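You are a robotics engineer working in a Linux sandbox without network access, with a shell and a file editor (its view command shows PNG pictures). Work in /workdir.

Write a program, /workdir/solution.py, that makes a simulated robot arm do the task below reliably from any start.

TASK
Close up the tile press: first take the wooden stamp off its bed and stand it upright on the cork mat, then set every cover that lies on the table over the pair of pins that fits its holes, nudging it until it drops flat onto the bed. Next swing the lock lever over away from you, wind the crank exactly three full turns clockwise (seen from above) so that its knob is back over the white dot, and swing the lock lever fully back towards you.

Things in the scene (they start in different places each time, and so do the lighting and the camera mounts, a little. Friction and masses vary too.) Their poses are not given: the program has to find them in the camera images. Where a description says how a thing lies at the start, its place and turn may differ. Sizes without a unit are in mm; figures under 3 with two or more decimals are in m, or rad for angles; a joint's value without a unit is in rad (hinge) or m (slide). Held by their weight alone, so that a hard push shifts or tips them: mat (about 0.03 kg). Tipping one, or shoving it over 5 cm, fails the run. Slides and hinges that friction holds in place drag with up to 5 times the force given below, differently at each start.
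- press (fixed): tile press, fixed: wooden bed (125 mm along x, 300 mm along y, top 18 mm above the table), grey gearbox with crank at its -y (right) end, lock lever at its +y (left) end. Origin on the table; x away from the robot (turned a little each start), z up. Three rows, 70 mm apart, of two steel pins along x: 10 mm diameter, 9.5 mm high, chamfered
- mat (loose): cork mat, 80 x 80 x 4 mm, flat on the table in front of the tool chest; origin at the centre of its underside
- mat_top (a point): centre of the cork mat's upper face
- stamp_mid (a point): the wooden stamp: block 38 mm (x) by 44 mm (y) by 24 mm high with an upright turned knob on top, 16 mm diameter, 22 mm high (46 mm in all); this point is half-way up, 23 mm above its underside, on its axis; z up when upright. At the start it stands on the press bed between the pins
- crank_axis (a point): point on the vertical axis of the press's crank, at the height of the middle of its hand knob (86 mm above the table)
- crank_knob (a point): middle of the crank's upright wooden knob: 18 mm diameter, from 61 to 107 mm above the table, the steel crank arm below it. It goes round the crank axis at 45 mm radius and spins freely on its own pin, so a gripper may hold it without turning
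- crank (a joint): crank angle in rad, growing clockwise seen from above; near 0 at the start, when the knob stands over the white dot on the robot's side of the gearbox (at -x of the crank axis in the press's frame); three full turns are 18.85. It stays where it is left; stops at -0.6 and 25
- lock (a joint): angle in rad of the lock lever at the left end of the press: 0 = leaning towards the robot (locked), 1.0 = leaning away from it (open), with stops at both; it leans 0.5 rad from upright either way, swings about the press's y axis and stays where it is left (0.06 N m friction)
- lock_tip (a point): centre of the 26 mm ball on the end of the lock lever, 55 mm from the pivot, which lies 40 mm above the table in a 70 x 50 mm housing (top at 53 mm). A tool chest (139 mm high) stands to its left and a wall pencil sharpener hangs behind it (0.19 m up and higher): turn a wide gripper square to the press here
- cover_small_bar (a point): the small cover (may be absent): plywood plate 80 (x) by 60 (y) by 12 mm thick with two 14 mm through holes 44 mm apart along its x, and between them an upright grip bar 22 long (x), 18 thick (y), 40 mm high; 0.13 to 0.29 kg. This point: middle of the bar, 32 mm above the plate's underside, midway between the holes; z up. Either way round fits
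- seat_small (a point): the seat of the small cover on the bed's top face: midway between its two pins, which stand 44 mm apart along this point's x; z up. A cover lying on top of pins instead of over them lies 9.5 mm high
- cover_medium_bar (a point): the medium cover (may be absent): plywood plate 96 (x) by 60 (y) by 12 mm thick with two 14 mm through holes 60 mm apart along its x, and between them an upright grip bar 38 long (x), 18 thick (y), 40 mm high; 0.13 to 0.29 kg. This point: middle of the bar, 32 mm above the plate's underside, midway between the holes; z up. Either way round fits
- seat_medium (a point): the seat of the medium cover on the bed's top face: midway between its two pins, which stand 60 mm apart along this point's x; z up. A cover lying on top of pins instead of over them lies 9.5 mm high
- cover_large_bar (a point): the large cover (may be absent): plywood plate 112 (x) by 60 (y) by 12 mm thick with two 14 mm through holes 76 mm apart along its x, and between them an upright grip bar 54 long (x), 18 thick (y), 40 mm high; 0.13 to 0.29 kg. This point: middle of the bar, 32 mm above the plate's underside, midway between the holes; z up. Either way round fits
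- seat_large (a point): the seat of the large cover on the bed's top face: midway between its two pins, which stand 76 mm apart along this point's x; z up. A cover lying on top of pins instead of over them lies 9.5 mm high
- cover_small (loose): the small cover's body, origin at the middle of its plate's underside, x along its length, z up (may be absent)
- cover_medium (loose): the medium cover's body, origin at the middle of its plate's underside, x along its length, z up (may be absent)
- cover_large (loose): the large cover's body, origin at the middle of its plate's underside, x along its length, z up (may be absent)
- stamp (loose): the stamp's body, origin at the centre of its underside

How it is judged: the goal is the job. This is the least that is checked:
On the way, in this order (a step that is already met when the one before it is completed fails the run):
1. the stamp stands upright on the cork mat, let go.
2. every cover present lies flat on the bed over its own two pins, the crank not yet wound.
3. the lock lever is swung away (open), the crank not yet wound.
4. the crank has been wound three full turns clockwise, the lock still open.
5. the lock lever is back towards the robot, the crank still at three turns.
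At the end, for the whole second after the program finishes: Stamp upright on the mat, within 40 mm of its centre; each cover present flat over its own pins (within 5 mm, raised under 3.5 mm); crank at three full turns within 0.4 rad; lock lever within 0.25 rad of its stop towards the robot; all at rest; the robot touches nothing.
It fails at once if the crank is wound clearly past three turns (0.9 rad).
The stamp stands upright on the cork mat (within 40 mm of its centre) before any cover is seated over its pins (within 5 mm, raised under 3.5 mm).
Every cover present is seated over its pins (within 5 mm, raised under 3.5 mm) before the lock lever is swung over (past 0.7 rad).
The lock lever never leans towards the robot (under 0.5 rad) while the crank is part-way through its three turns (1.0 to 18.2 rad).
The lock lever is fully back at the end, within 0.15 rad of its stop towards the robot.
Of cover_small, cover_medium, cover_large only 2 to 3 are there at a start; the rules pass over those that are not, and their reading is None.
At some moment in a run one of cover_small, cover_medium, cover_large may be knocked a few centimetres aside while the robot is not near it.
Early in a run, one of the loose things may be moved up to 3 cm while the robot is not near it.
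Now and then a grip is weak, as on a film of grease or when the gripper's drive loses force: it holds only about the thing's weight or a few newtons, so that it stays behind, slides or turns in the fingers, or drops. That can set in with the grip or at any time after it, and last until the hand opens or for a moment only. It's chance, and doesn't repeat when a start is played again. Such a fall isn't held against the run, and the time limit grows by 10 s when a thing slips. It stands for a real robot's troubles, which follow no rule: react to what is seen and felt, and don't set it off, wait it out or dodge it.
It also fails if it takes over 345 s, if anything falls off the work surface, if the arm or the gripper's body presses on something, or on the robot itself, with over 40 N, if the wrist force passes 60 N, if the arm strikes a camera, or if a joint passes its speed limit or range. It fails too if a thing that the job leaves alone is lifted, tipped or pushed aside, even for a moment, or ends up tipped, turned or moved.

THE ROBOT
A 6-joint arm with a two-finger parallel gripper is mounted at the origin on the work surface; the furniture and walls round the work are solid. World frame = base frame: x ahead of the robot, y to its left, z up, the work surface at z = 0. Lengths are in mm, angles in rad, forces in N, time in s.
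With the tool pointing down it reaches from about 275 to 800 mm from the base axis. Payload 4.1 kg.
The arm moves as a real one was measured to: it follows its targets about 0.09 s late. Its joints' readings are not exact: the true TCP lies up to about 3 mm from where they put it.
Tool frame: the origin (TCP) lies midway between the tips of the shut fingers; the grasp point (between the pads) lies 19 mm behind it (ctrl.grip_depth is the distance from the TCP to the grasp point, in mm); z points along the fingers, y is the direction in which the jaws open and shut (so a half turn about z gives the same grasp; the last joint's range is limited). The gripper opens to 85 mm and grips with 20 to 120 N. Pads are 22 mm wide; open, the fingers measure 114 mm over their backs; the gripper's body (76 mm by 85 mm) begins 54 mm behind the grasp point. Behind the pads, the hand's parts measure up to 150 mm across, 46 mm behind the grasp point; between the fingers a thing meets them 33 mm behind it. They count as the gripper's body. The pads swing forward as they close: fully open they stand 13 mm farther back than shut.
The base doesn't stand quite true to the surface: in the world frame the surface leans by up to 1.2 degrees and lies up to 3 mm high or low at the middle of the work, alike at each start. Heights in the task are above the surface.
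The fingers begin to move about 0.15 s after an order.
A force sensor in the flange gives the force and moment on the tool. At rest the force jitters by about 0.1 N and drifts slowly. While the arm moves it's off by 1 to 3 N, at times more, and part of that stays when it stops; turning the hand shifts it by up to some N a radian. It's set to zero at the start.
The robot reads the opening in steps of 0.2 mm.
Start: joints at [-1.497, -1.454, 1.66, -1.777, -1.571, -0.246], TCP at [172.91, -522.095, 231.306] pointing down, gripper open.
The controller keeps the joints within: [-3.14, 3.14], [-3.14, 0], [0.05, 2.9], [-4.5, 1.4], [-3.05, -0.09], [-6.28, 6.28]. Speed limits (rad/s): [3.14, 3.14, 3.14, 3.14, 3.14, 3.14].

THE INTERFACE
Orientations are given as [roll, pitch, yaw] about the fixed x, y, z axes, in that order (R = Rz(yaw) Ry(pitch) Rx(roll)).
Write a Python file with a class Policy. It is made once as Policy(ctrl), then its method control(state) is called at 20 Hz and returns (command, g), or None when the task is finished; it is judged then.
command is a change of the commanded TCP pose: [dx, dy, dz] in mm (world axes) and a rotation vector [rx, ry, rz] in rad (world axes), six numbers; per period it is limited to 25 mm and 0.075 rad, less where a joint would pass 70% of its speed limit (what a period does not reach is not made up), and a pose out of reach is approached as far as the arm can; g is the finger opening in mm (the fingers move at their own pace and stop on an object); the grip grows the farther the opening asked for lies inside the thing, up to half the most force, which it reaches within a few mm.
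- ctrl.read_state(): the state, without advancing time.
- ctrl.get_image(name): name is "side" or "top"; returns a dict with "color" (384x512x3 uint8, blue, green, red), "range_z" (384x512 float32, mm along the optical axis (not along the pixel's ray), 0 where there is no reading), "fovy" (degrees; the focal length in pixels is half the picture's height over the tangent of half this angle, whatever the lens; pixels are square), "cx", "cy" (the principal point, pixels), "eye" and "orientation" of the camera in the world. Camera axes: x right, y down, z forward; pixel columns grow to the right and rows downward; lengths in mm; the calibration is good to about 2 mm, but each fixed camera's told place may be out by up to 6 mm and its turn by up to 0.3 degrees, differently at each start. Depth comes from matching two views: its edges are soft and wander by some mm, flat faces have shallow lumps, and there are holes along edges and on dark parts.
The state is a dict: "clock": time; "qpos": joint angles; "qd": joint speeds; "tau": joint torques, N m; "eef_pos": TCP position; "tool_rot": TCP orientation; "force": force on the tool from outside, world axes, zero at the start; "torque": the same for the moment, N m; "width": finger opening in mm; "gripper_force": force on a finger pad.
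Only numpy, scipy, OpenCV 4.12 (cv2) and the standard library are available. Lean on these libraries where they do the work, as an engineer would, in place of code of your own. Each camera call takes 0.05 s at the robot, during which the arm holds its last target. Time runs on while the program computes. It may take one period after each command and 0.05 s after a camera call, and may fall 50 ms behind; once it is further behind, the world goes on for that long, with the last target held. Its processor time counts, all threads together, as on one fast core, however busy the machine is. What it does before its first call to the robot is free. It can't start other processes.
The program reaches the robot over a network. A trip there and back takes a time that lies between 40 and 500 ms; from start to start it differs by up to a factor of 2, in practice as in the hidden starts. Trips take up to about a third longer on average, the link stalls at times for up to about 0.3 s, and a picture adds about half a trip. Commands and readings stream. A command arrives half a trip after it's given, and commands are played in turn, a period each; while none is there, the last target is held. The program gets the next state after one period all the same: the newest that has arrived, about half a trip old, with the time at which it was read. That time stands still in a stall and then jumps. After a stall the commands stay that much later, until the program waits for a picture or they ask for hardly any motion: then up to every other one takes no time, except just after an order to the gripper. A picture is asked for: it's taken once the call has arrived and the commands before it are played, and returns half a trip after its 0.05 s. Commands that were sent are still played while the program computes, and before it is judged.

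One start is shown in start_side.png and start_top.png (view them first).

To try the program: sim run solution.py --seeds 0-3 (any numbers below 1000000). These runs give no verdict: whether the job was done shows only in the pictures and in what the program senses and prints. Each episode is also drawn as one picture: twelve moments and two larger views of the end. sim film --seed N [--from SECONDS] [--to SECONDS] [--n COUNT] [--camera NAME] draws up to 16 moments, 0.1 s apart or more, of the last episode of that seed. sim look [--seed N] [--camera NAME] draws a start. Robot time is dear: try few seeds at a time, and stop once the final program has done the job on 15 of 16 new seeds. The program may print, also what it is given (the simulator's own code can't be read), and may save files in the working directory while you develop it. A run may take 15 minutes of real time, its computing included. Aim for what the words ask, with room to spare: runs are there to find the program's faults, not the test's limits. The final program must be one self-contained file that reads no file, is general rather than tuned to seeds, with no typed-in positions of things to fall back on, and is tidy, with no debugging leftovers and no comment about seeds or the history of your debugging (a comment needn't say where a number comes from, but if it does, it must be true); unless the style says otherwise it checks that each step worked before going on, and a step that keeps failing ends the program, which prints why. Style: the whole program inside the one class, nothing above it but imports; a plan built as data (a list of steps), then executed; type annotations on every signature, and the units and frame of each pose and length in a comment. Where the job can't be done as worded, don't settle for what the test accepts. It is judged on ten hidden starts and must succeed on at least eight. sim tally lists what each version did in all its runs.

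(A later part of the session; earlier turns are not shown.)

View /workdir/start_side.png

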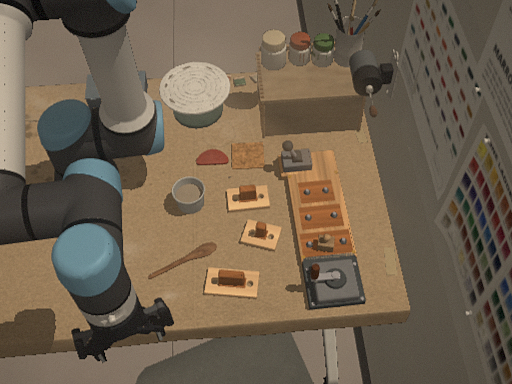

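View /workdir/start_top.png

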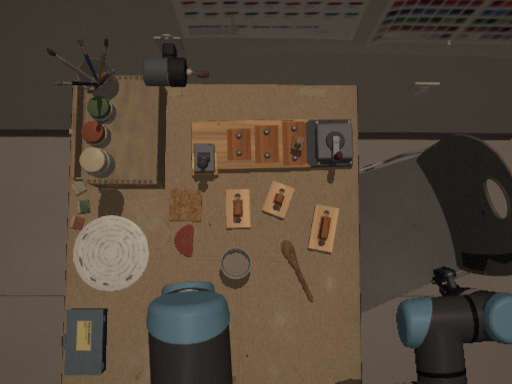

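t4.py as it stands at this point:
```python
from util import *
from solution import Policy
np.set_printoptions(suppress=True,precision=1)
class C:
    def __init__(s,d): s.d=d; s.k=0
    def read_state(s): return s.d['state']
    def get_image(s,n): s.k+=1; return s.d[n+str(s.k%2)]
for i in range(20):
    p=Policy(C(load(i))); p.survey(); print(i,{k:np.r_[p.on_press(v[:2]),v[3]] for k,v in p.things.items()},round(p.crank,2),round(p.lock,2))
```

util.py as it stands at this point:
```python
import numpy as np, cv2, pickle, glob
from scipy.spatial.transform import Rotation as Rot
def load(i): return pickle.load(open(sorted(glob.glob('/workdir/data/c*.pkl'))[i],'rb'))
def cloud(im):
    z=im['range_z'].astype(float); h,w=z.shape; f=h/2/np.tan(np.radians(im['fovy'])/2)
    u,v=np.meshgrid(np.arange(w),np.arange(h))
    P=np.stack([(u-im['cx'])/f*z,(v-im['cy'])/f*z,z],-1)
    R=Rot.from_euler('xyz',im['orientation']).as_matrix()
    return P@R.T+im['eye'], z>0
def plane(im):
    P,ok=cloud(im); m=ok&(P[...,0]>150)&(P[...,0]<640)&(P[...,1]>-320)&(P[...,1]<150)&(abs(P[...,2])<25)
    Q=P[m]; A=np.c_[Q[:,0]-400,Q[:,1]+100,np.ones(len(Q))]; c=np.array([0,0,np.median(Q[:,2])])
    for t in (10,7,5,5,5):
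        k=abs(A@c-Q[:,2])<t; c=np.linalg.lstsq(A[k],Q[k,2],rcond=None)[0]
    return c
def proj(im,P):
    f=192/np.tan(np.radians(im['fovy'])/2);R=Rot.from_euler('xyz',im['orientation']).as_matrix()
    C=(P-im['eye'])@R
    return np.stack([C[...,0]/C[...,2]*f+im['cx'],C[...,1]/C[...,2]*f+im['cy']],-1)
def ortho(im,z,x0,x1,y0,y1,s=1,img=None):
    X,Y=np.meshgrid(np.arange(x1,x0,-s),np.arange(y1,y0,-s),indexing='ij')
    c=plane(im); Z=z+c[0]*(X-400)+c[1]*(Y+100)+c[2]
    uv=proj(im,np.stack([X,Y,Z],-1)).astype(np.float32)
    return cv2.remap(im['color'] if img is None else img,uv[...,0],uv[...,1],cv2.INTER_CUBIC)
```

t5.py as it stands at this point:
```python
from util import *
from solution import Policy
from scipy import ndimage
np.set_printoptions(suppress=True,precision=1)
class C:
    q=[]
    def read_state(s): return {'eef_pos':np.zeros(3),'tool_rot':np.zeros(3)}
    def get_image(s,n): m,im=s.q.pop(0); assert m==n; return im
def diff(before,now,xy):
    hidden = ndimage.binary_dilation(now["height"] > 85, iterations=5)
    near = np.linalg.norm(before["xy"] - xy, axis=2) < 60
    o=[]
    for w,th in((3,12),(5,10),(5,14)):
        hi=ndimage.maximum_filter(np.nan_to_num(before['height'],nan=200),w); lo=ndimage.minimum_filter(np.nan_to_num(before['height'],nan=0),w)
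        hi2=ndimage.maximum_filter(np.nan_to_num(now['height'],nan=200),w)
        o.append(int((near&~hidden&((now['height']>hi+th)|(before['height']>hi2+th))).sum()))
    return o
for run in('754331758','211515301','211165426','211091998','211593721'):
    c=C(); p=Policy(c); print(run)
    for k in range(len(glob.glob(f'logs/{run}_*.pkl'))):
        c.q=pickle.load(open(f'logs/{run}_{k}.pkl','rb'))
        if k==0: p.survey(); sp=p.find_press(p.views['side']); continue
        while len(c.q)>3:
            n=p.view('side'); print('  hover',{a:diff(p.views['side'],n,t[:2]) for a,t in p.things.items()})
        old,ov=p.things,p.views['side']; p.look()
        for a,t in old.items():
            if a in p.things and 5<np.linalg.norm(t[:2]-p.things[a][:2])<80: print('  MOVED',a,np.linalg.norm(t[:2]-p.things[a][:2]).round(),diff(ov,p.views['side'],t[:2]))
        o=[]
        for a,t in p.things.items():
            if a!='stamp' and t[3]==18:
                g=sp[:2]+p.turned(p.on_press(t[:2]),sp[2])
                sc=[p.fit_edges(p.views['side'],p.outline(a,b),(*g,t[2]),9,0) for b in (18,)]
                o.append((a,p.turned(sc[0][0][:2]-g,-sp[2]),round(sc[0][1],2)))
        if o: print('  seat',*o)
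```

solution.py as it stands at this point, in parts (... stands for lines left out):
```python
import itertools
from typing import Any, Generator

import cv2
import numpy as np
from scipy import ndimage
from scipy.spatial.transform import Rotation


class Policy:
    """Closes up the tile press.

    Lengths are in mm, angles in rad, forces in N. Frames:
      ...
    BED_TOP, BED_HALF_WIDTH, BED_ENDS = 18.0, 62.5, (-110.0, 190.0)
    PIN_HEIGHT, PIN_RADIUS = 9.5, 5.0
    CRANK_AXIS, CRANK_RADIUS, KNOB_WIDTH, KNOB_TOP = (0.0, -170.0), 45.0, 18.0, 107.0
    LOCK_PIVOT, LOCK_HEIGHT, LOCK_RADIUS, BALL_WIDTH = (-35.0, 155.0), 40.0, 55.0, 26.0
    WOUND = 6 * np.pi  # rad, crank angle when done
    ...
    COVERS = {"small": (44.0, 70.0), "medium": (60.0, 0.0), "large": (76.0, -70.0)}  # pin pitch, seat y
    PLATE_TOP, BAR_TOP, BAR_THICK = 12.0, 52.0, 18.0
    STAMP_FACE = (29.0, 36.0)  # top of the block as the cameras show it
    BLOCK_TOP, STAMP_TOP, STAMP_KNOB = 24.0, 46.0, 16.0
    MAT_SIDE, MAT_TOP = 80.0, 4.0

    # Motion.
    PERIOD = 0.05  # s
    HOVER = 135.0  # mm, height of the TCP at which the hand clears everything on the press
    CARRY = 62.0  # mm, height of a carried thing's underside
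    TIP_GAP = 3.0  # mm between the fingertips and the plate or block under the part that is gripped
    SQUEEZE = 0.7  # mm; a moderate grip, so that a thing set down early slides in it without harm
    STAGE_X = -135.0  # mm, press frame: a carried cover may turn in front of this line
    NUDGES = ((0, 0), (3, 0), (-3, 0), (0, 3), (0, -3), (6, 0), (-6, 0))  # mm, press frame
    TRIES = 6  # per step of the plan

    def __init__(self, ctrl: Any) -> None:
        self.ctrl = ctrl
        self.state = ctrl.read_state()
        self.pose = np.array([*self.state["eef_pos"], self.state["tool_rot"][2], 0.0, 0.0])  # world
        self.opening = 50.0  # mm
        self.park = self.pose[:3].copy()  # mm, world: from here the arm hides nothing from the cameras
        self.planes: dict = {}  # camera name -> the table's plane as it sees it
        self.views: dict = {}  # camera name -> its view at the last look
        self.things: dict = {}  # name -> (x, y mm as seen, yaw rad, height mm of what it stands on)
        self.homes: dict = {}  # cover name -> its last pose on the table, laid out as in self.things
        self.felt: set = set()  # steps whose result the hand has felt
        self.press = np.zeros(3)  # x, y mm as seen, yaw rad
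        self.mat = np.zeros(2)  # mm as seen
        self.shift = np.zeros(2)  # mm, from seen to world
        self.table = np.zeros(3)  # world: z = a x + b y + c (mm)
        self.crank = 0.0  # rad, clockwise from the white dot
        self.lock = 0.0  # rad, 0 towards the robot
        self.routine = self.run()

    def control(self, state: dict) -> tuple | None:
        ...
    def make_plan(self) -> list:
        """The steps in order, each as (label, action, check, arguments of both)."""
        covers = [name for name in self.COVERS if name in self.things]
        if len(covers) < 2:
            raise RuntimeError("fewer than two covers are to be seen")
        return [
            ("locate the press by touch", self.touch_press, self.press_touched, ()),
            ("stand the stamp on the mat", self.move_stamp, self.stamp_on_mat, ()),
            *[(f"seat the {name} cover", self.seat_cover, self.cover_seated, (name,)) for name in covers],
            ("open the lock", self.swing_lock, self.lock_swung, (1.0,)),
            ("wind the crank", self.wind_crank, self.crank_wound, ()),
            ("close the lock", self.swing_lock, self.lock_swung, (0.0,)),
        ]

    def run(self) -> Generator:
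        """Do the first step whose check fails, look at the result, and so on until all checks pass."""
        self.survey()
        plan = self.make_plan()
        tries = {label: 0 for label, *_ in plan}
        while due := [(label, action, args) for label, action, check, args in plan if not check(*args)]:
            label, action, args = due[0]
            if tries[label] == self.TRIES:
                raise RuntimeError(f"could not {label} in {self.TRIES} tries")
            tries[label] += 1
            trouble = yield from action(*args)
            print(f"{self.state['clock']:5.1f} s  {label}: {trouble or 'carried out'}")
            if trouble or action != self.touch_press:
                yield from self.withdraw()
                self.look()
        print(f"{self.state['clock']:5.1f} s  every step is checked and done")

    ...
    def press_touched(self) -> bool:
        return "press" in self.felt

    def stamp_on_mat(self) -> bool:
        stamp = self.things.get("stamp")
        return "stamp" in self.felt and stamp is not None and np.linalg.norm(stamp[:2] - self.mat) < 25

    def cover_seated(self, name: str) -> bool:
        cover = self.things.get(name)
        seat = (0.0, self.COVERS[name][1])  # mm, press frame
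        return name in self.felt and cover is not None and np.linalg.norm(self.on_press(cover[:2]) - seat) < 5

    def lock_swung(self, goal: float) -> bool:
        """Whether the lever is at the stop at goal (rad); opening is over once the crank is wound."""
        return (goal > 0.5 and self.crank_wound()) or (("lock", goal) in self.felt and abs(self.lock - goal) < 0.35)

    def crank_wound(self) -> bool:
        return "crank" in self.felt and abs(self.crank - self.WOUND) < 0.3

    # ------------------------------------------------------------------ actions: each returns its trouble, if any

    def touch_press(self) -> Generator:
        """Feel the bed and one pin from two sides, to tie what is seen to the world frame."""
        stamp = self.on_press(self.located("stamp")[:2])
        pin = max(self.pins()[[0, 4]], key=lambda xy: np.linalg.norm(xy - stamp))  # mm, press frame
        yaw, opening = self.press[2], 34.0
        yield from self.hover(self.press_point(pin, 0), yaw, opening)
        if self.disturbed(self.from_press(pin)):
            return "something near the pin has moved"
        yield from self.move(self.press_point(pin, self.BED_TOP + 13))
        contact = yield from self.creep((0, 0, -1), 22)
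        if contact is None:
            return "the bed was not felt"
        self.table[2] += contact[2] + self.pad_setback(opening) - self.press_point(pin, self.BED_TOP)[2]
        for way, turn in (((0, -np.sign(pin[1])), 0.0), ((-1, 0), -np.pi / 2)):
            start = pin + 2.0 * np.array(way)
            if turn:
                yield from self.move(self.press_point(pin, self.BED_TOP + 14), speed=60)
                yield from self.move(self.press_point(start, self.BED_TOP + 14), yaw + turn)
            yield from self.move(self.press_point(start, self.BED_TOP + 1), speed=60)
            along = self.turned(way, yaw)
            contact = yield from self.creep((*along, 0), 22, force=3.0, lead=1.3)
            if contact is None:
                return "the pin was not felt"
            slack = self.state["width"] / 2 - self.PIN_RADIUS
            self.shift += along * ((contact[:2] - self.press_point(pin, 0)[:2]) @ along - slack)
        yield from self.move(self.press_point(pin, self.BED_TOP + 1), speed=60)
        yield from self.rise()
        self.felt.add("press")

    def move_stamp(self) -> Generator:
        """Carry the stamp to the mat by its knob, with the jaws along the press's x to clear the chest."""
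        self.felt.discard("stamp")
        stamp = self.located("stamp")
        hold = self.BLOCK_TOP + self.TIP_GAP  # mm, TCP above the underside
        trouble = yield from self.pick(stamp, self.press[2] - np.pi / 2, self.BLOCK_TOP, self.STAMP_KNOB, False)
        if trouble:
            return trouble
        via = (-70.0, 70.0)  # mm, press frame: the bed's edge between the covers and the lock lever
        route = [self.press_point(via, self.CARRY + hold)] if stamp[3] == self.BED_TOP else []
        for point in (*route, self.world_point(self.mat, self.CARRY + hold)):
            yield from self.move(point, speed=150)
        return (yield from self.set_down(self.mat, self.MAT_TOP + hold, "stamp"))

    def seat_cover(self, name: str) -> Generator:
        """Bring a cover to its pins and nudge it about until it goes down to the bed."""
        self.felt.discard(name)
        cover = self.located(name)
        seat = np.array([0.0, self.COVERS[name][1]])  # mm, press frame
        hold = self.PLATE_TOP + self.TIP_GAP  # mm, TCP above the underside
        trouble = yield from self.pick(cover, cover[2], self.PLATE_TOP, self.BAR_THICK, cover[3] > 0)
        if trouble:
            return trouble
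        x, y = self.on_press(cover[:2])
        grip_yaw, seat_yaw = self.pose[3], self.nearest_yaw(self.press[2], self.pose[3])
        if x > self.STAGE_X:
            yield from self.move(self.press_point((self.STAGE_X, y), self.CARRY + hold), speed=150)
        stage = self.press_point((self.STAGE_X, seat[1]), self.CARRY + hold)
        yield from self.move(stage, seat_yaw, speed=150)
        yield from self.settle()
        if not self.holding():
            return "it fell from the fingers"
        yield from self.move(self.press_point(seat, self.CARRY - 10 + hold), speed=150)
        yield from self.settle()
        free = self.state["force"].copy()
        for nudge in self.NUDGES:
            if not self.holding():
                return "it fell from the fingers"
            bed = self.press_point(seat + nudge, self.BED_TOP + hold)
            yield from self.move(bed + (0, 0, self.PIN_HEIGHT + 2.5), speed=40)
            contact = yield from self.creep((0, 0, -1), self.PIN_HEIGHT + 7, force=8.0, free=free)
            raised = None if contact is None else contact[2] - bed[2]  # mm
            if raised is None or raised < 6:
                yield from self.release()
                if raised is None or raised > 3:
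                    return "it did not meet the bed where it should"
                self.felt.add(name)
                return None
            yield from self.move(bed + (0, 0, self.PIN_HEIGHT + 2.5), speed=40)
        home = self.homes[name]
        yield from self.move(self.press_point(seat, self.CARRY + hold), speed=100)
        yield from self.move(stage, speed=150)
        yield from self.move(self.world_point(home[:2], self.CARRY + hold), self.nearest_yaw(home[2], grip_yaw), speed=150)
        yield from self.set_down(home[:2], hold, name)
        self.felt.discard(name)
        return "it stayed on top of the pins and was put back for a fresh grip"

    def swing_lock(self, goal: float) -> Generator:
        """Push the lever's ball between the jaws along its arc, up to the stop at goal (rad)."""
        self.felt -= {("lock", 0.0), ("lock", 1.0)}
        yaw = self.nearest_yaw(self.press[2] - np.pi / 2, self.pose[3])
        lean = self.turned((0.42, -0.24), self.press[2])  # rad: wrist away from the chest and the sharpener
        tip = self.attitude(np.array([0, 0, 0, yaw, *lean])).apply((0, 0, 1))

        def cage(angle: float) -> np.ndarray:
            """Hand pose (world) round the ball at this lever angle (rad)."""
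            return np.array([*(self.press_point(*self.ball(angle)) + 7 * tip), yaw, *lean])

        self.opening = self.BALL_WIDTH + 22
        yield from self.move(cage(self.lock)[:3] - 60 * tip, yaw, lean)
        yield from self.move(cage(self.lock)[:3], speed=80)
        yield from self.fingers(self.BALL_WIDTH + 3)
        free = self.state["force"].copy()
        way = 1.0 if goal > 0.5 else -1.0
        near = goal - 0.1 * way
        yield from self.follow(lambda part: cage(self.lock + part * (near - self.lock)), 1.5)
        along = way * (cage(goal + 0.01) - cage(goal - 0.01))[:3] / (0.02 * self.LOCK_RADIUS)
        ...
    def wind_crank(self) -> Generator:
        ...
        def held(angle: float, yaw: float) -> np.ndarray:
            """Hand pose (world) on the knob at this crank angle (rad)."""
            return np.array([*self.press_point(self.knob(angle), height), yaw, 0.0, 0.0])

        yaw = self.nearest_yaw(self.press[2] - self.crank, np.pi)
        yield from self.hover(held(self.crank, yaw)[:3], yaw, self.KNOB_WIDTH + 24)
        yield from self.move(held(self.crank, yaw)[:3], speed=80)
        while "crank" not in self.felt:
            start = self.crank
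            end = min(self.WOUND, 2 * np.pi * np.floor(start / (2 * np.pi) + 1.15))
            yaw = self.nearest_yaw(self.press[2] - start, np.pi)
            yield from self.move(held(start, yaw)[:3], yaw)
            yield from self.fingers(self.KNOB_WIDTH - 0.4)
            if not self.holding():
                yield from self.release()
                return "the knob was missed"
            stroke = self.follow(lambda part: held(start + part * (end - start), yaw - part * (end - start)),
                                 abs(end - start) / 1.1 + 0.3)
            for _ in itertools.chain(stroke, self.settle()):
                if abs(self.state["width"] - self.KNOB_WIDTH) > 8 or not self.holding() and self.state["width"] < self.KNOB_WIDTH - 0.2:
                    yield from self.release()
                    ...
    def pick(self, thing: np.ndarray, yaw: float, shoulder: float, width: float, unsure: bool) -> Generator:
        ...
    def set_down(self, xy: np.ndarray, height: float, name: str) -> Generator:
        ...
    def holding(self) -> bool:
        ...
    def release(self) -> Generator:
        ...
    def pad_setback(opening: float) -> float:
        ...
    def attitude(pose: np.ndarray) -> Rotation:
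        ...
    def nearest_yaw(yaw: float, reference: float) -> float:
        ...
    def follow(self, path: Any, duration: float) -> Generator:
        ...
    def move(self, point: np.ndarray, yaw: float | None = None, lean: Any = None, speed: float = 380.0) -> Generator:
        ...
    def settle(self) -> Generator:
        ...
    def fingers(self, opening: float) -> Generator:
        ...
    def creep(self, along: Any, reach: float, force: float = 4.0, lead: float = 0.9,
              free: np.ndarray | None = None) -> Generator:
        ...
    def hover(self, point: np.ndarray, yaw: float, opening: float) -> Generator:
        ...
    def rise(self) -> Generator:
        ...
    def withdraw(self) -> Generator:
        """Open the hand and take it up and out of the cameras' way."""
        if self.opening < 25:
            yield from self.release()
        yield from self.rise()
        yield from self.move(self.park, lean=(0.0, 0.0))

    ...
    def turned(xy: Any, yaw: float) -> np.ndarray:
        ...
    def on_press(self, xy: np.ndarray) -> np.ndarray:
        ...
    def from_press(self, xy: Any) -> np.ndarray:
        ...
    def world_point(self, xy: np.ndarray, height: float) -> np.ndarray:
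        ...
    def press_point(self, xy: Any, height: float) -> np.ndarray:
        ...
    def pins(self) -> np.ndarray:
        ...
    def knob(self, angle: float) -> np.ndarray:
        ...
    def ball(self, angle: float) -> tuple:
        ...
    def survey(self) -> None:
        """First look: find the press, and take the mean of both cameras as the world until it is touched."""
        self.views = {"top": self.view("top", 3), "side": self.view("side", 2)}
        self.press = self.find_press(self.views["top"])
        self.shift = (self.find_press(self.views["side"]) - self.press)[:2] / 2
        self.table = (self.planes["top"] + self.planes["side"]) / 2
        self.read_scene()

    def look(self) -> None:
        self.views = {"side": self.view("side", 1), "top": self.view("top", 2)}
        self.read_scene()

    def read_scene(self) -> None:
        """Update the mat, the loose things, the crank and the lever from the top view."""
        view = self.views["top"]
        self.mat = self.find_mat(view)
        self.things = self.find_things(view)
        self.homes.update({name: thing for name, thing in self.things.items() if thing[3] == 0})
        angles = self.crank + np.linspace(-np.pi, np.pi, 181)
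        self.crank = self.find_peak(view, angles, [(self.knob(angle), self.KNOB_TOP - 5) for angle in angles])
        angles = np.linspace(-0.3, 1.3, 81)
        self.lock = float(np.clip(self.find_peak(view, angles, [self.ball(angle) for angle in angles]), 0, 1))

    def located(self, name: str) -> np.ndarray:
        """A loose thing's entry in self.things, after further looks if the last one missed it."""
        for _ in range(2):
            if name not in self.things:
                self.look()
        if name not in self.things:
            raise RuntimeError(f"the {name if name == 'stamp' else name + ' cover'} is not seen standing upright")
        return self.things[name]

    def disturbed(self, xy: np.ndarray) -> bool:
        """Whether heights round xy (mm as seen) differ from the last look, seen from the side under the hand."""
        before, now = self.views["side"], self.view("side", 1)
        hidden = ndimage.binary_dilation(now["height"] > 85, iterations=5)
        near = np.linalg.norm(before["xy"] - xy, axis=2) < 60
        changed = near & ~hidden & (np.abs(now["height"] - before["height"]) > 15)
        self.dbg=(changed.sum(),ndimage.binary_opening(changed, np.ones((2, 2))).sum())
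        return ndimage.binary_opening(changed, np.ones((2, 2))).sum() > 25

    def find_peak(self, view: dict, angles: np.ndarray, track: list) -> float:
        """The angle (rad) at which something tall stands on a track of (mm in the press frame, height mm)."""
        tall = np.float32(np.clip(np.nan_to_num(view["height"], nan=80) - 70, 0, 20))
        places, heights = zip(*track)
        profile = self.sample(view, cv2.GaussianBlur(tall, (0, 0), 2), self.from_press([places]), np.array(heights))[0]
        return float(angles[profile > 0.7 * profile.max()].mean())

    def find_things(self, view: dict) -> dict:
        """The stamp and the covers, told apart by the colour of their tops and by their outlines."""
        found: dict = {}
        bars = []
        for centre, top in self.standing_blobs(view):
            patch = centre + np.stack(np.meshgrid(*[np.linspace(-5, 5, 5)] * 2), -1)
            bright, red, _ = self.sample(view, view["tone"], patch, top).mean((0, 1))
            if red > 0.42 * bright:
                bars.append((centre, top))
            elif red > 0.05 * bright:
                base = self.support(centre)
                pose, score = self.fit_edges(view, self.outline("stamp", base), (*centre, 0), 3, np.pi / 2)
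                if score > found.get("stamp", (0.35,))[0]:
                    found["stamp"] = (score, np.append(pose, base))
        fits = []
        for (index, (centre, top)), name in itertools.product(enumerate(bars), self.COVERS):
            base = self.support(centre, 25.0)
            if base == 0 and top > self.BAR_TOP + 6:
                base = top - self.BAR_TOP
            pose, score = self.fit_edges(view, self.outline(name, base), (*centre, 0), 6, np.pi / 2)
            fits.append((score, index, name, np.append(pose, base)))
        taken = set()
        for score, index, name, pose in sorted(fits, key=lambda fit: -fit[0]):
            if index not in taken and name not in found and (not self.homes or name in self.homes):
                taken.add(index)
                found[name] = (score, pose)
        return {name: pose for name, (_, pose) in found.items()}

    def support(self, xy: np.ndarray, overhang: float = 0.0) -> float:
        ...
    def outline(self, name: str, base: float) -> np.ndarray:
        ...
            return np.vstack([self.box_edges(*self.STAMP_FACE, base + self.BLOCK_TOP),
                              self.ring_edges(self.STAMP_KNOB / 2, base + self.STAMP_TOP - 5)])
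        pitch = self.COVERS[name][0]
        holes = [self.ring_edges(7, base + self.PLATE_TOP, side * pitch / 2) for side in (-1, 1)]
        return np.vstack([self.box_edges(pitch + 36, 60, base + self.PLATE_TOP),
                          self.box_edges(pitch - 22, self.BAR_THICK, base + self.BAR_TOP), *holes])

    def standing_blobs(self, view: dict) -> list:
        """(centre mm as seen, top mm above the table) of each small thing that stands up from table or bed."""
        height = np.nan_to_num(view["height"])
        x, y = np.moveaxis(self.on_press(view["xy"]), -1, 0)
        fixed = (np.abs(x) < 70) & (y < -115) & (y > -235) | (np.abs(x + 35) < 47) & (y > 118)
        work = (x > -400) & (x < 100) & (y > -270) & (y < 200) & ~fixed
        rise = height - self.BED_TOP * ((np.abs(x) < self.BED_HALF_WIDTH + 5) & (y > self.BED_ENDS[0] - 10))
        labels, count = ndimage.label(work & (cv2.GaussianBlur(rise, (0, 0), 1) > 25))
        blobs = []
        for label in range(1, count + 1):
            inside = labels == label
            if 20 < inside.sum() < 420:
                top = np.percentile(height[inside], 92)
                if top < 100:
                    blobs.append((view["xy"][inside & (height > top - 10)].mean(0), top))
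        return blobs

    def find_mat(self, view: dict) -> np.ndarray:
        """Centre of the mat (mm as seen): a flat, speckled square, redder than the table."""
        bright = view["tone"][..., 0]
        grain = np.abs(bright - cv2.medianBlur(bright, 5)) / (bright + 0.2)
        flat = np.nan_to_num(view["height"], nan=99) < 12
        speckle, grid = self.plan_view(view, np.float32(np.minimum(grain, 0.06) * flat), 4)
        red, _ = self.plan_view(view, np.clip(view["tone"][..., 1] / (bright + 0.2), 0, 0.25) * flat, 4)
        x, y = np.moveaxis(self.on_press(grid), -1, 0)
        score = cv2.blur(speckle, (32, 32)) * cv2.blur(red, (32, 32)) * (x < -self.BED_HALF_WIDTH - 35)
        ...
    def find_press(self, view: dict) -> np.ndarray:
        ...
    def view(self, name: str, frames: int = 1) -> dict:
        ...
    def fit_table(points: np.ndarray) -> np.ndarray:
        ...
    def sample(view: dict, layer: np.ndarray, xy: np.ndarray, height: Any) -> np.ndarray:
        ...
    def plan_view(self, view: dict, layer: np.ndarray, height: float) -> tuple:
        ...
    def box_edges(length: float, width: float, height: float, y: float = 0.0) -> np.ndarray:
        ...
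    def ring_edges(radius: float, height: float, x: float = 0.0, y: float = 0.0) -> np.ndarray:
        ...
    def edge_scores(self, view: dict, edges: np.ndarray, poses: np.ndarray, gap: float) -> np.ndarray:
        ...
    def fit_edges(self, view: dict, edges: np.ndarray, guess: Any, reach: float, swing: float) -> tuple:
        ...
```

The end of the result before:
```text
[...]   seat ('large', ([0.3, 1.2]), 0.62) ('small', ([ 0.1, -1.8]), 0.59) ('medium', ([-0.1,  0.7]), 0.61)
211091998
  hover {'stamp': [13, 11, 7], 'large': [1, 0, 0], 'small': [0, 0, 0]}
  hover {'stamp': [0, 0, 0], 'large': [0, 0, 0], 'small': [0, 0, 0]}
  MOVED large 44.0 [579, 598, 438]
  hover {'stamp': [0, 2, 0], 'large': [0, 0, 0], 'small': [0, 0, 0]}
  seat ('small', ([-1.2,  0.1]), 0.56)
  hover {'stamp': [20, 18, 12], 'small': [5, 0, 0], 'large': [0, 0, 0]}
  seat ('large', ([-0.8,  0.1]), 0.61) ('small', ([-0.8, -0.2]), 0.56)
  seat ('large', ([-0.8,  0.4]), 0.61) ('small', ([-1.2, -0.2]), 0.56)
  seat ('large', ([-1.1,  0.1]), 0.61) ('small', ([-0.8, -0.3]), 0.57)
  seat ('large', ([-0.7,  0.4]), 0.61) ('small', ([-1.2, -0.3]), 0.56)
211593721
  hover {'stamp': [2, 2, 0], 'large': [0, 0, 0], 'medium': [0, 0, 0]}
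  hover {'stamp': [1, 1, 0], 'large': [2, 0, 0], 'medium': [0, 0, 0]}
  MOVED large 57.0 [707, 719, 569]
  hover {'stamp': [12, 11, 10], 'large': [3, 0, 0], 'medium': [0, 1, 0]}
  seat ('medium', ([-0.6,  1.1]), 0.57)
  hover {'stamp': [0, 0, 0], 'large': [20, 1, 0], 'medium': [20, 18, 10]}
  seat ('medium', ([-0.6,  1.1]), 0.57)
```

```bash
cd /workdir; python3 - <<'E'
import re
s=open('solution.py').read()
def rep(a,b):
    global s
    assert s.count(a)==1,(s.count(a),a); s=s.replace(a,b)
def fn(name,new):
    global s
    m=re.search(r'    def %s\(.*?\n(?=\n    @staticmethod|\n    def |\n    # ---|\Z)'%name,s,re.S); s=s[:m.start()]+new.lstrip('\n')+s[m.end():]
rep("    TIP_GAP = 3.0  # mm between the fingertips and the plate or block under the part that is gripped\n","")
rep("""        self.homes: dict = {}  # cover name -> its last pose on the table, laid out as in self.things
""","""        self.present: set = set()  # names of the things in the first look
""")
rep("""        self.mat = np.zeros(2)""","""        self.side_press = np.zeros(3)  # the same as the side camera sees it
        self.mat = np.zeros(2)""")
rep("""            if trouble or action != self.touch_press:
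                yield from self.withdraw()
                self.look()
""","""            yield from self.withdraw()
            self.look()
""")
rep("""        yield from self.rise()
        self.felt.add("press")""","""        self.felt.add("press")""")
fn('cover_seated','''
    def cover_seated(self, name: str) -> bool:
        """Whether a cover is over its pins and down on the bed; raised, the two cameras disagree about it."""
        cover = self.things.get(name)
        if cover is None:
            return False
        place = self.on_press(cover[:2])
        if np.linalg.norm(place - (0.0, self.COVERS[name][1])) > 4:
            return False
        guess = self.side_press[:2] + self.turned(place, self.side_press[2])
        pose, _ = self.fit_edges(self.views["side"], self.outline(name, self.BED_TOP), (*guess, cover[2]), 9, 0)
        return np.linalg.norm(pose[:2] - guess) < (4.0 if name in self.felt else 2.5)
''')
fn('move_stamp','''
    def move_stamp(self) -> Generator:
        """Carry the stamp to the mat by its knob, arriving with the jaws along x to clear the chest."""
        self.felt.discard("stamp")
        stamp = self.located("stamp")
        hold = self.BLOCK_TOP + 3  # mm, TCP above the underside
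        grasps = [(self.press[2] + turn, self.STAMP_KNOB, hold) for turn in np.radians([90, 0, 45, -45])]
        trouble = yield from self.pick(stamp, self.clear_grasp(stamp, (22, 22), grasps), self.CARRY)
        if trouble:
            return trouble
        yaw = self.nearest_yaw(self.press[2] + np.pi / 2, self.pose[3])
        if stamp[3] == self.BED_TOP:
            edge = (-70.0, 70.0)  # mm, press frame: leave the bed between the covers and the lock lever
            yield from self.move(self.press_point(edge, self.CARRY + hold), yaw, speed=150)
        yield from self.move(self.world_point(self.mat, self.CARRY + hold), yaw, speed=150)
        trouble = yield from self.set_down(self.world_point(self.mat, self.MAT_TOP + hold), 4)
        if not trouble:
            self.felt.add("stamp")
        return trouble
''')
fn('seat_cover','''
    def seat_cover(self, name: str) -> Generator:
        """Bring a cover to its pins. One that does not lie flat on the table, or will not go on, is laid there."""
        self.felt.discard(name)
        cover = self.located(name)
        pitch, seat_y = self.COVERS[name]
        across, endwise = (cover[2], self.BAR_THICK), (cover[2] + np.pi / 2, pitch - 22)
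        grasps = [(*across, 24.0), (*across, 32.0), (*endwise, 26.0), (*across, 39.0), (*endwise, 39.0)]
        grasp = self.clear_grasp(cover, (pitch / 2, 20), grasps)
        twist, hold = grasp[0] - cover[2], grasp[2]
        carry = max(self.CARRY, cover[3] + self.BAR_TOP + 8)  # mm, height of its underside
        trouble = yield from self.pick(cover, grasp, carry)
        if trouble:
            return trouble
        x, y = self.on_press(cover[:2])
        if x > self.STAGE_X:
            yield from self.move(self.press_point((self.STAGE_X, y), carry + hold), speed=150)
        yaw = self.nearest_yaw(self.press[2] + twist, self.pose[3])
        trouble = "it lay askew"
        if cover[3] == 0:
            stage = self.press_point((self.STAGE_X, seat_y), carry + hold)
            yield from self.move(stage, yaw, speed=150)
            yield from self.settle()
            trouble = yield from self.lower_onto_pins(name, hold)
            if not self.holding():
                return trouble
            yield from self.move(self.press_point((0.0, seat_y), carry + hold), speed=100)
            yield from self.move(stage, speed=150)
        spot = self.free_spot()
        yield from self.move(self.world_point(spot, carry + hold), yaw, speed=150)
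        yield from self.set_down(self.world_point(spot, hold), 16 if cover[3] else 4)
        return f"{trouble} and was laid on the table for a fresh grip"

    def lower_onto_pins(self, name: str, hold: float) -> Generator:
        """Nudge the held cover (TCP hold mm above its underside) about its seat until it goes down; let go."""
        seat = np.array([0.0, self.COVERS[name][1]])  # mm, press frame
        if not self.holding():
            return "it fell from the fingers"
        yield from self.move(self.press_point(seat, self.CARRY - 10 + hold), speed=150)
        yield from self.settle()
        free = self.state["force"].copy()
        for nudge in self.NUDGES:
            if not self.holding():
                return "it fell from the fingers"
            flat = self.press_point(seat + nudge, self.BED_TOP + hold)
            above = flat + (0, 0, self.PIN_HEIGHT + 2.5)
            yield from self.move(above, speed=40)
            contact = yield from self.creep((0, 0, -1), self.PIN_HEIGHT + 9, force=8.0, free=free)
            raised = None if contact is None else contact[2] - flat[2]  # mm
            if raised is None or raised < 6:
                yield from self.release()
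                if raised is None or raised > 3:
                    return "it did not meet the bed where it should"
                self.felt.add(name)
                return None
            yield from self.move(above, speed=40)
        return "it stayed on top of the pins"
''')
fn('pick','''
    def obstacles(self) -> np.ndarray:
        """Points (x, y mm as seen, height mm) of all that stands up from the table at the last look."""
        view = self.views["top"]
        height = cv2.GaussianBlur(np.nan_to_num(view["height"]), (0, 0), 1)
        standing = (height > 9) & np.isfinite(view["height"])
        points = [np.column_stack([view["xy"][standing], height[standing]])]
        ball, ball_height = self.ball(self.lock)
        for place, width, top in ((self.knob(self.crank), self.KNOB_WIDTH, self.KNOB_TOP),
                                  (ball, self.BALL_WIDTH, ball_height + self.BALL_WIDTH / 2)):
            points.append(self.ring_edges(width / 2, top, *self.from_press(place)).reshape(-1, 5)[:, :3])
        return np.vstack(points)

    def clear_grasp(self, thing: np.ndarray, own: tuple, grasps: list) -> tuple:
        """The first grasp that leaves room round the hand, or else the roomiest.

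        A grasp is (yaw rad, width mm, TCP mm above the thing's underside). Points within the half
        sizes own (mm, the thing's frame) belong to the thing itself.
        """
        points = self.obstacles()
        points = points[(np.abs(self.turned(points[:, :2] - thing[:2], -thing[2])) > own).any(1)]
        rooms = []
        for yaw, width, hold in grasps:
            sideways, jawwise = np.abs(self.turned(points[:, :2] - thing[:2], -yaw)).T
            jaw = self.approach_opening(width) / 2
            # Fingers, links, knuckles and body: half sizes across and along the jaws, start above the TCP (mm).
            parts = ((12, jaw + 14, 0), (14, jaw + 24, 25), (20, jaw + 33, 45), (20, 63 + 0.3 * jaw, 75), (40, 43, 73))
            rooms.append(min(np.maximum.reduce([sideways - a, jawwise - b, thing[3] + hold + up - points[:, 2]]).min()
                             for a, b, up in parts))
        self.dbg2=np.round(rooms,1)
        if max(rooms) < -3:
            raise RuntimeError("a thing lies where the hand has no room to grip it")
        return grasps[int(np.argmax(np.minimum(rooms, 6.0)))]

    def free_spot(self) -> np.ndarray:
        """The place (mm as seen) in front of the press that is farthest from anything else."""
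        spots = self.from_press(list(itertools.product(range(-200, -149, 10), range(-160, 61, 10))))
        taken = np.vstack([self.obstacles()[:, :2], self.mat + self.ring_edges(50, 0).reshape(-1, 5)[:, :2]])
        return spots[KDTree(taken).query(spots)[0].argmax()]

    @staticmethod
    def approach_opening(width: float) -> float:
        """Opening (mm) with which to come down on a part of this width (mm)."""
        return min(width + 28, 78.0)

    def pick(self, thing: np.ndarray, grasp: tuple, carry: float) -> Generator:
        """Grip a thing (grasp as in clear_grasp) and lift its underside to the height carry (mm)."""
        yaw, width, hold = grasp
        grip = self.world_point(thing[:2], thing[3] + hold)
        yield from self.hover(grip, self.nearest_yaw(yaw, np.clip(self.pose[3], -1, 1)), self.approach_opening(width))
        if self.disturbed(thing[:2]):
            return "it has moved since the last look"
        yield from self.move(grip, speed=120)
        yield from self.settle()
        yield from self.fingers(width - self.SQUEEZE)
        if not self.holding() or self.state["width"] > width + 3:
            yield from self.release()
            return "the grip missed"
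        yield from self.move(self.world_point(thing[:2], carry + hold), speed=100)
        yield from self.settle()
        return None if self.holding() else "it stayed behind"
''')
fn('set_down','''
    def set_down(self, point: np.ndarray, doubt: float) -> Generator:
        """Lower what is held until it stands, with the TCP within doubt (mm) of point (mm, world); let go."""
        yield from self.settle()
        if not self.holding():
            return "it fell from the fingers"
        free = self.state["force"].copy()
        yield from self.move(point + (0, 0, doubt), speed=40)
        contact = yield from self.creep((0, 0, -1), 2 * doubt + 3, free=free)
        stands = contact is not None and self.holding()
        yield from self.release()
        return None if stands else "it was not felt to stand"
''')
rep("from scipy.spatial.transform","from scipy.spatial import KDTree\nfrom scipy.spatial.transform")
rep("""        self.shift = (self.find_press(self.views["side"]) - self.press)[:2] / 2
""","""        self.side_press = self.find_press(self.views["side"])
        self.shift = (self.side_press - self.press)[:2] / 2
""")
rep("""        self.read_scene()

    def look""","""        self.read_scene()
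        self.present = set(self.things)

    def look""")
fn('look','''
    def look(self) -> None:
        """Fresh views and poses; again if a thing is missing, as one is while it slides."""
        for _ in range(3):
            self.views = {"side": self.view("side", 1), "top": self.view("top", 2)}
            self.read_scene()
            if self.present <= set(self.things):
                break
''')
rep("""        self.homes.update({name: thing for name, thing in self.things.items() if thing[3] == 0})
""","")
rep("(not self.homes or name in self.homes)","(not self.present or name in self.present)")
fn('located','''
    def located(self, name: str) -> np.ndarray:
        """A loose thing's entry in self.things."""
        if name not in self.things:
            raise RuntimeError(f"the {name if name == 'stamp' else name + ' cover'} is not seen standing upright")
        return self.things[name]
''')
fn('disturbed','''
    def disturbed(self, xy: np.ndarray) -> bool:
        """Whether heights round xy (mm as seen) differ from the last look, seen from the side under the hand."""
        before, now = self.views["side"]["height"], self.view("side", 1)["height"]
        before_near, now_near = (ndimage.maximum_filter(np.nan_to_num(h, nan=200), 5) for h in (before, now))
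        changed = (now > before_near + 10) | (before > now_near + 10)
        hidden = ndimage.binary_dilation(now > 85, iterations=5)
        near = np.linalg.norm(self.views["side"]["xy"] - xy, axis=2) < 60
        self.dbg=((changed & near & ~hidden).sum(),)
        return (changed & near & ~hidden).sum() > 30
''')
fn('standing_blobs','''
    def standing_blobs(self, view: dict) -> list:
        """(centre mm as seen, height mm of the top) of each small thing that stands up from table or bed."""
        height = np.nan_to_num(view["height"])
        x, y = np.moveaxis(self.on_press(view["xy"]), -1, 0)  # mm, press frame
        gearbox = (np.abs(x) < 70) & (np.abs(y - self.CRANK_AXIS[1]) < 55)
        lock = (np.abs(x - self.LOCK_PIVOT[0]) < 47) & (np.abs(y - self.LOCK_PIVOT[1]) < 40)
        bed = (np.abs(x) < self.BED_HALF_WIDTH + 5) & (y > self.BED_ENDS[0] - 10) & (y < self.BED_ENDS[1])
        rise = cv2.GaussianBlur(height - self.BED_TOP * bed, (0, 0), 1)
        labels, _ = ndimage.label((rise > 25) & ~gearbox & ~lock & np.isfinite(x))
        areas = np.bincount(labels.ravel())  # pixels
        blobs = []
        for label in np.flatnonzero((areas > 20) & (areas < 420)):
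            inside = labels == label
            top = np.percentile(height[inside], 92)
            centre = view["xy"][inside & (height > top - 10)].mean(0)
            ahead, left = self.on_press(centre)
            if top < 100 and -420 < ahead < 100 and -300 < left < 250:
                blobs.append((centre, top))
        return blobs
''')
rep("""                if abs(self.state["width"] - self.KNOB_WIDTH) > 8 or not self.holding() and self.state["width"] < self.KNOB_WIDTH - 0.2:
""","""                spare = self.state["width"] - self.KNOB_WIDTH  # mm
                if spare > 8 or (spare < -0.2 and not self.holding()):
""")
rep("""        covers = [name for name in self.COVERS if name in self.things]
""","""        covers = [name for name in self.COVERS if name in self.present]
""")
open('solution.py','w').write(s)
E
cat >> wrap.txt <<'E'
    def clear_grasp(s,*a):
        r=super().clear_grasp(*a); print('     grasp',getattr(s,'dbg2',''),'->',r[1:]); return r
E
python3 t4.py | sed 's/array//g' | cut -c1-200; cat > t6.py <<'E'
from util import *
from solution import Policy
np.set_printoptions(suppress=True,precision=1)
class C:
    q=[]
    def read_state(s): return {'eef_pos':np.zeros(3),'tool_rot':np.zeros(3)}
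    def get_image(s,n): m,im=s.q.pop(0); assert m==n; return im
for run,k in(('754331758',2),('211515301',1),('211165426',2),('211091998',1),('211593721',2)):
    c=C(); p=Policy(c); print(run)
    c.q=pickle.load(open(f'logs/{run}_0.pkl','rb')); p.survey(); next(p.move_stamp()); print('  stamp',p.dbg2)
    c.q=pickle.load(open(f'logs/{run}_{k}.pkl','rb'))[-3:]; p.look()
    for n in p.COVERS:
        if n in p.things: next(p.seat_cover(n)); print('  ',n,p.on_press(p.things[n][:2]),p.dbg2,p.cover_seated(n))
    print('  spot',p.on_press(p.free_spot()))
E
python3 t6.py
```

```text
0 {'stamp': ([  8.4, -34.1,  18. ]), 'medium': ([-209.1, -199.5,    0. ]), 'large': ([-191.5,  -66.4,    0. ])} 0.0 0.08
1 {'stamp': ([ 17.4, -45.9,  18. ]), 'medium': ([-142.1,   24.8,    0. ]), 'large': ([-157.8,  -95.3,    0. ]), 'small': ([-219.9, -198.4,    0. ])} 0.03 0.11
2 {'stamp': ([ -9.2, -41. ,  18. ]), 'medium': ([-130.8,  -84.5,    0. ]), 'small': ([-142.2,   41.3,    0. ])} -0.09 0.07
3 {'stamp': ([  2.9, -67.3,  18. ]), 'large': ([-225.7, -162.8,    0. ]), 'small': ([-150.7,  -75. ,    0. ])} -0.07 0.07
4 {'stamp': ([  0.9, -42.7,  18. ]), 'large': ([-229. , -203.9,    0. ]), 'medium': ([-197.5,   -6.4,    0. ]), 'small': ([-134.4, -105.7,    0. ])} 0.0 0.09
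5 {'stamp': ([  3.7, -60.3,  18. ]), 'small': ([-166.2,  -55. ,    0. ]), 'medium': ([-240. , -177.6,    0. ])} -0.03 0.1
6 {'stamp': ([  5.2, -31.3,  18. ]), 'medium': ([-200.4, -188.8,    0. ]), 'large': ([-178.9,   40. ,    0. ]), 'small': ([-174.4,  -71.6,    0. ])} -0.05 0.17
7 {'stamp': ([ -1.4, -29.4,  18. ]), 'medium': ([-143.2,   53.2,    0. ]), 'small': ([-249.1, -160.9,    0. ])} 0.12 0.02
8 {'stamp': ([  1.1, -28.7,  18. ]), 'medium': ([-159.9, -167.7,    0. ]), 'large': ([-181.1,   26.4,    0. ]), 'small': ([-173.1,  -69.5,    0. ])} 0.14 0.07
9 {'stamp': ([ -0.9, -39.4,  18. ]), 'small': ([-180.7, -176.4,    0. ]), 'large': ([-197.5,  -60. ,    0. ]), 'medium': ([-171.1,   49.1,    0. ])} 0.03 0.06
10 {'stamp': ([11.7, 32.2, 18. ]), 'small': ([-216.1,  -20.5,    0. ]), 'medium': ([-269.1, -150.4,    0. ])} 0.02 0.18
11 {'stamp': ([-8.3, 33.9, 18. ]), 'large': ([-156.5, -117.9,    0. ]), 'medium': ([-186.9,   74.9,    0. ]), 'small': ([-142.9,  -21.3,    0. ])} -0.05 0.02
12 {'stamp': ([ -6.3, -49.8,  18. ]), 'medium': ([-153.1, -189.8,    0. ]), 'large': ([-163.6,  -75.9,    0. ]), 'small': ([-152.8,   37.3,    0. ])} 0.07 0.07
13 {'stamp': ([ 1.1, -3.2, 18. ]), 'large': ([-223.6, -201.5,    0. ]), 'medium': ([-185.3,   47.2,    0. ]), 'small': ([-210.2,  -77.2,    0. ])} 0.1 0.09
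14 {'stamp': ([-2.7, 28.7, 18. ]), 'large': ([-181.1, -109.8,    0. ]), 'small': ([-174.8,   42.3,    0. ])} 0.09 0.08
15 {'stamp': ([ -5.5, -56.9,  18. ]), 'large': ([-142.9, -142.3,    0. ]), 'medium': ([-163.8,    3.8,    0. ])} 0.03 0.05
16 {'stamp': ([  0.9, -35.4,  18. ]), 'large': ([-226.3, -162.4,    0. ]), 'medium': ([-128.8,  -10.8,    0. ])} -0.03 0.12
17 {'stamp': ([ -3.3, -42.6,  18. ]), 'medium': ([-184.6, -134.3,    0. ]), 'small': ([-146.5,    8.9,    0. ])} 0.07 0.17
18 {'stamp': ([-17.5, -92.8,  18. ]), 'medium': ([-165. ,  -61.5,    0. ]), 'small': ([-233.9, -172.4,    0. ])} 0.07 0.03
19 {'stamp': ([ -1.6, -60.5,  18. ]), 'large': ([-158.9,  -46.8,    0. ]), 'small': ([-187. , -186.3,    0. ])} 0.07 0.05
754331758
  stamp [16.2 16.2 16.2 16.2]
   small [-288.9 -194.2] [ 6.9 14.9  8.9 17.4 15.4] False
   medium [-142.3   25. ] [ 9.9 17.9 11.9 24.9 24.9] False
   large [-157.9  -97. ] [ 9.4 16.6 10.6 23.6 23.6] False
  spot [-200. -160.]
211515301
  stamp [ 3.   6.5  3.  10.7]
   small [-95.6  54.4] [ 6.8 12.4 12.6 18.9 19.8] False
   medium [-153.  -189.8] [ 5.  13.   8.1 20.  20. ] False
   large [-163.9  -76.1] [ 8.2 16.2 10.2 23.2 23.2] False
  spot [-200.   50.]
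211165426
  stamp [17.1 17.1 17.1 17.1]
   small [-206.8  -44. ] [ 7.7 15.7  9.7 22.7 22.7] False
   medium [-184.1   57. ] [10.5 18.4  9.7 22.7 22.7] False
   large [-223.4 -201.7] [10.5 18.5 11.5 25.5 24.5] False
  spot [-150. -120.]
211091998
  stamp [21.9 21.9 21.9 21.9]
   small [-174.7   42. ] [ 8.4 16.4 10.4 23.4 23.4] False
   large [-212.7  -78.6] [10.5 18.4 12.4 25.4 25.4] False
  spot [-150. -160.]
211593721
  stamp [16.6 16.6 16.6 16.6]
   medium [ 1.5 -1.5] [ 8.6 16.6 10.6 23.6 23.6] True
   large [ -92.1 -169.4] [-17.8 -17.8  -1.8 -17.8   5. ] False
  spot [-200.  -70.]
```

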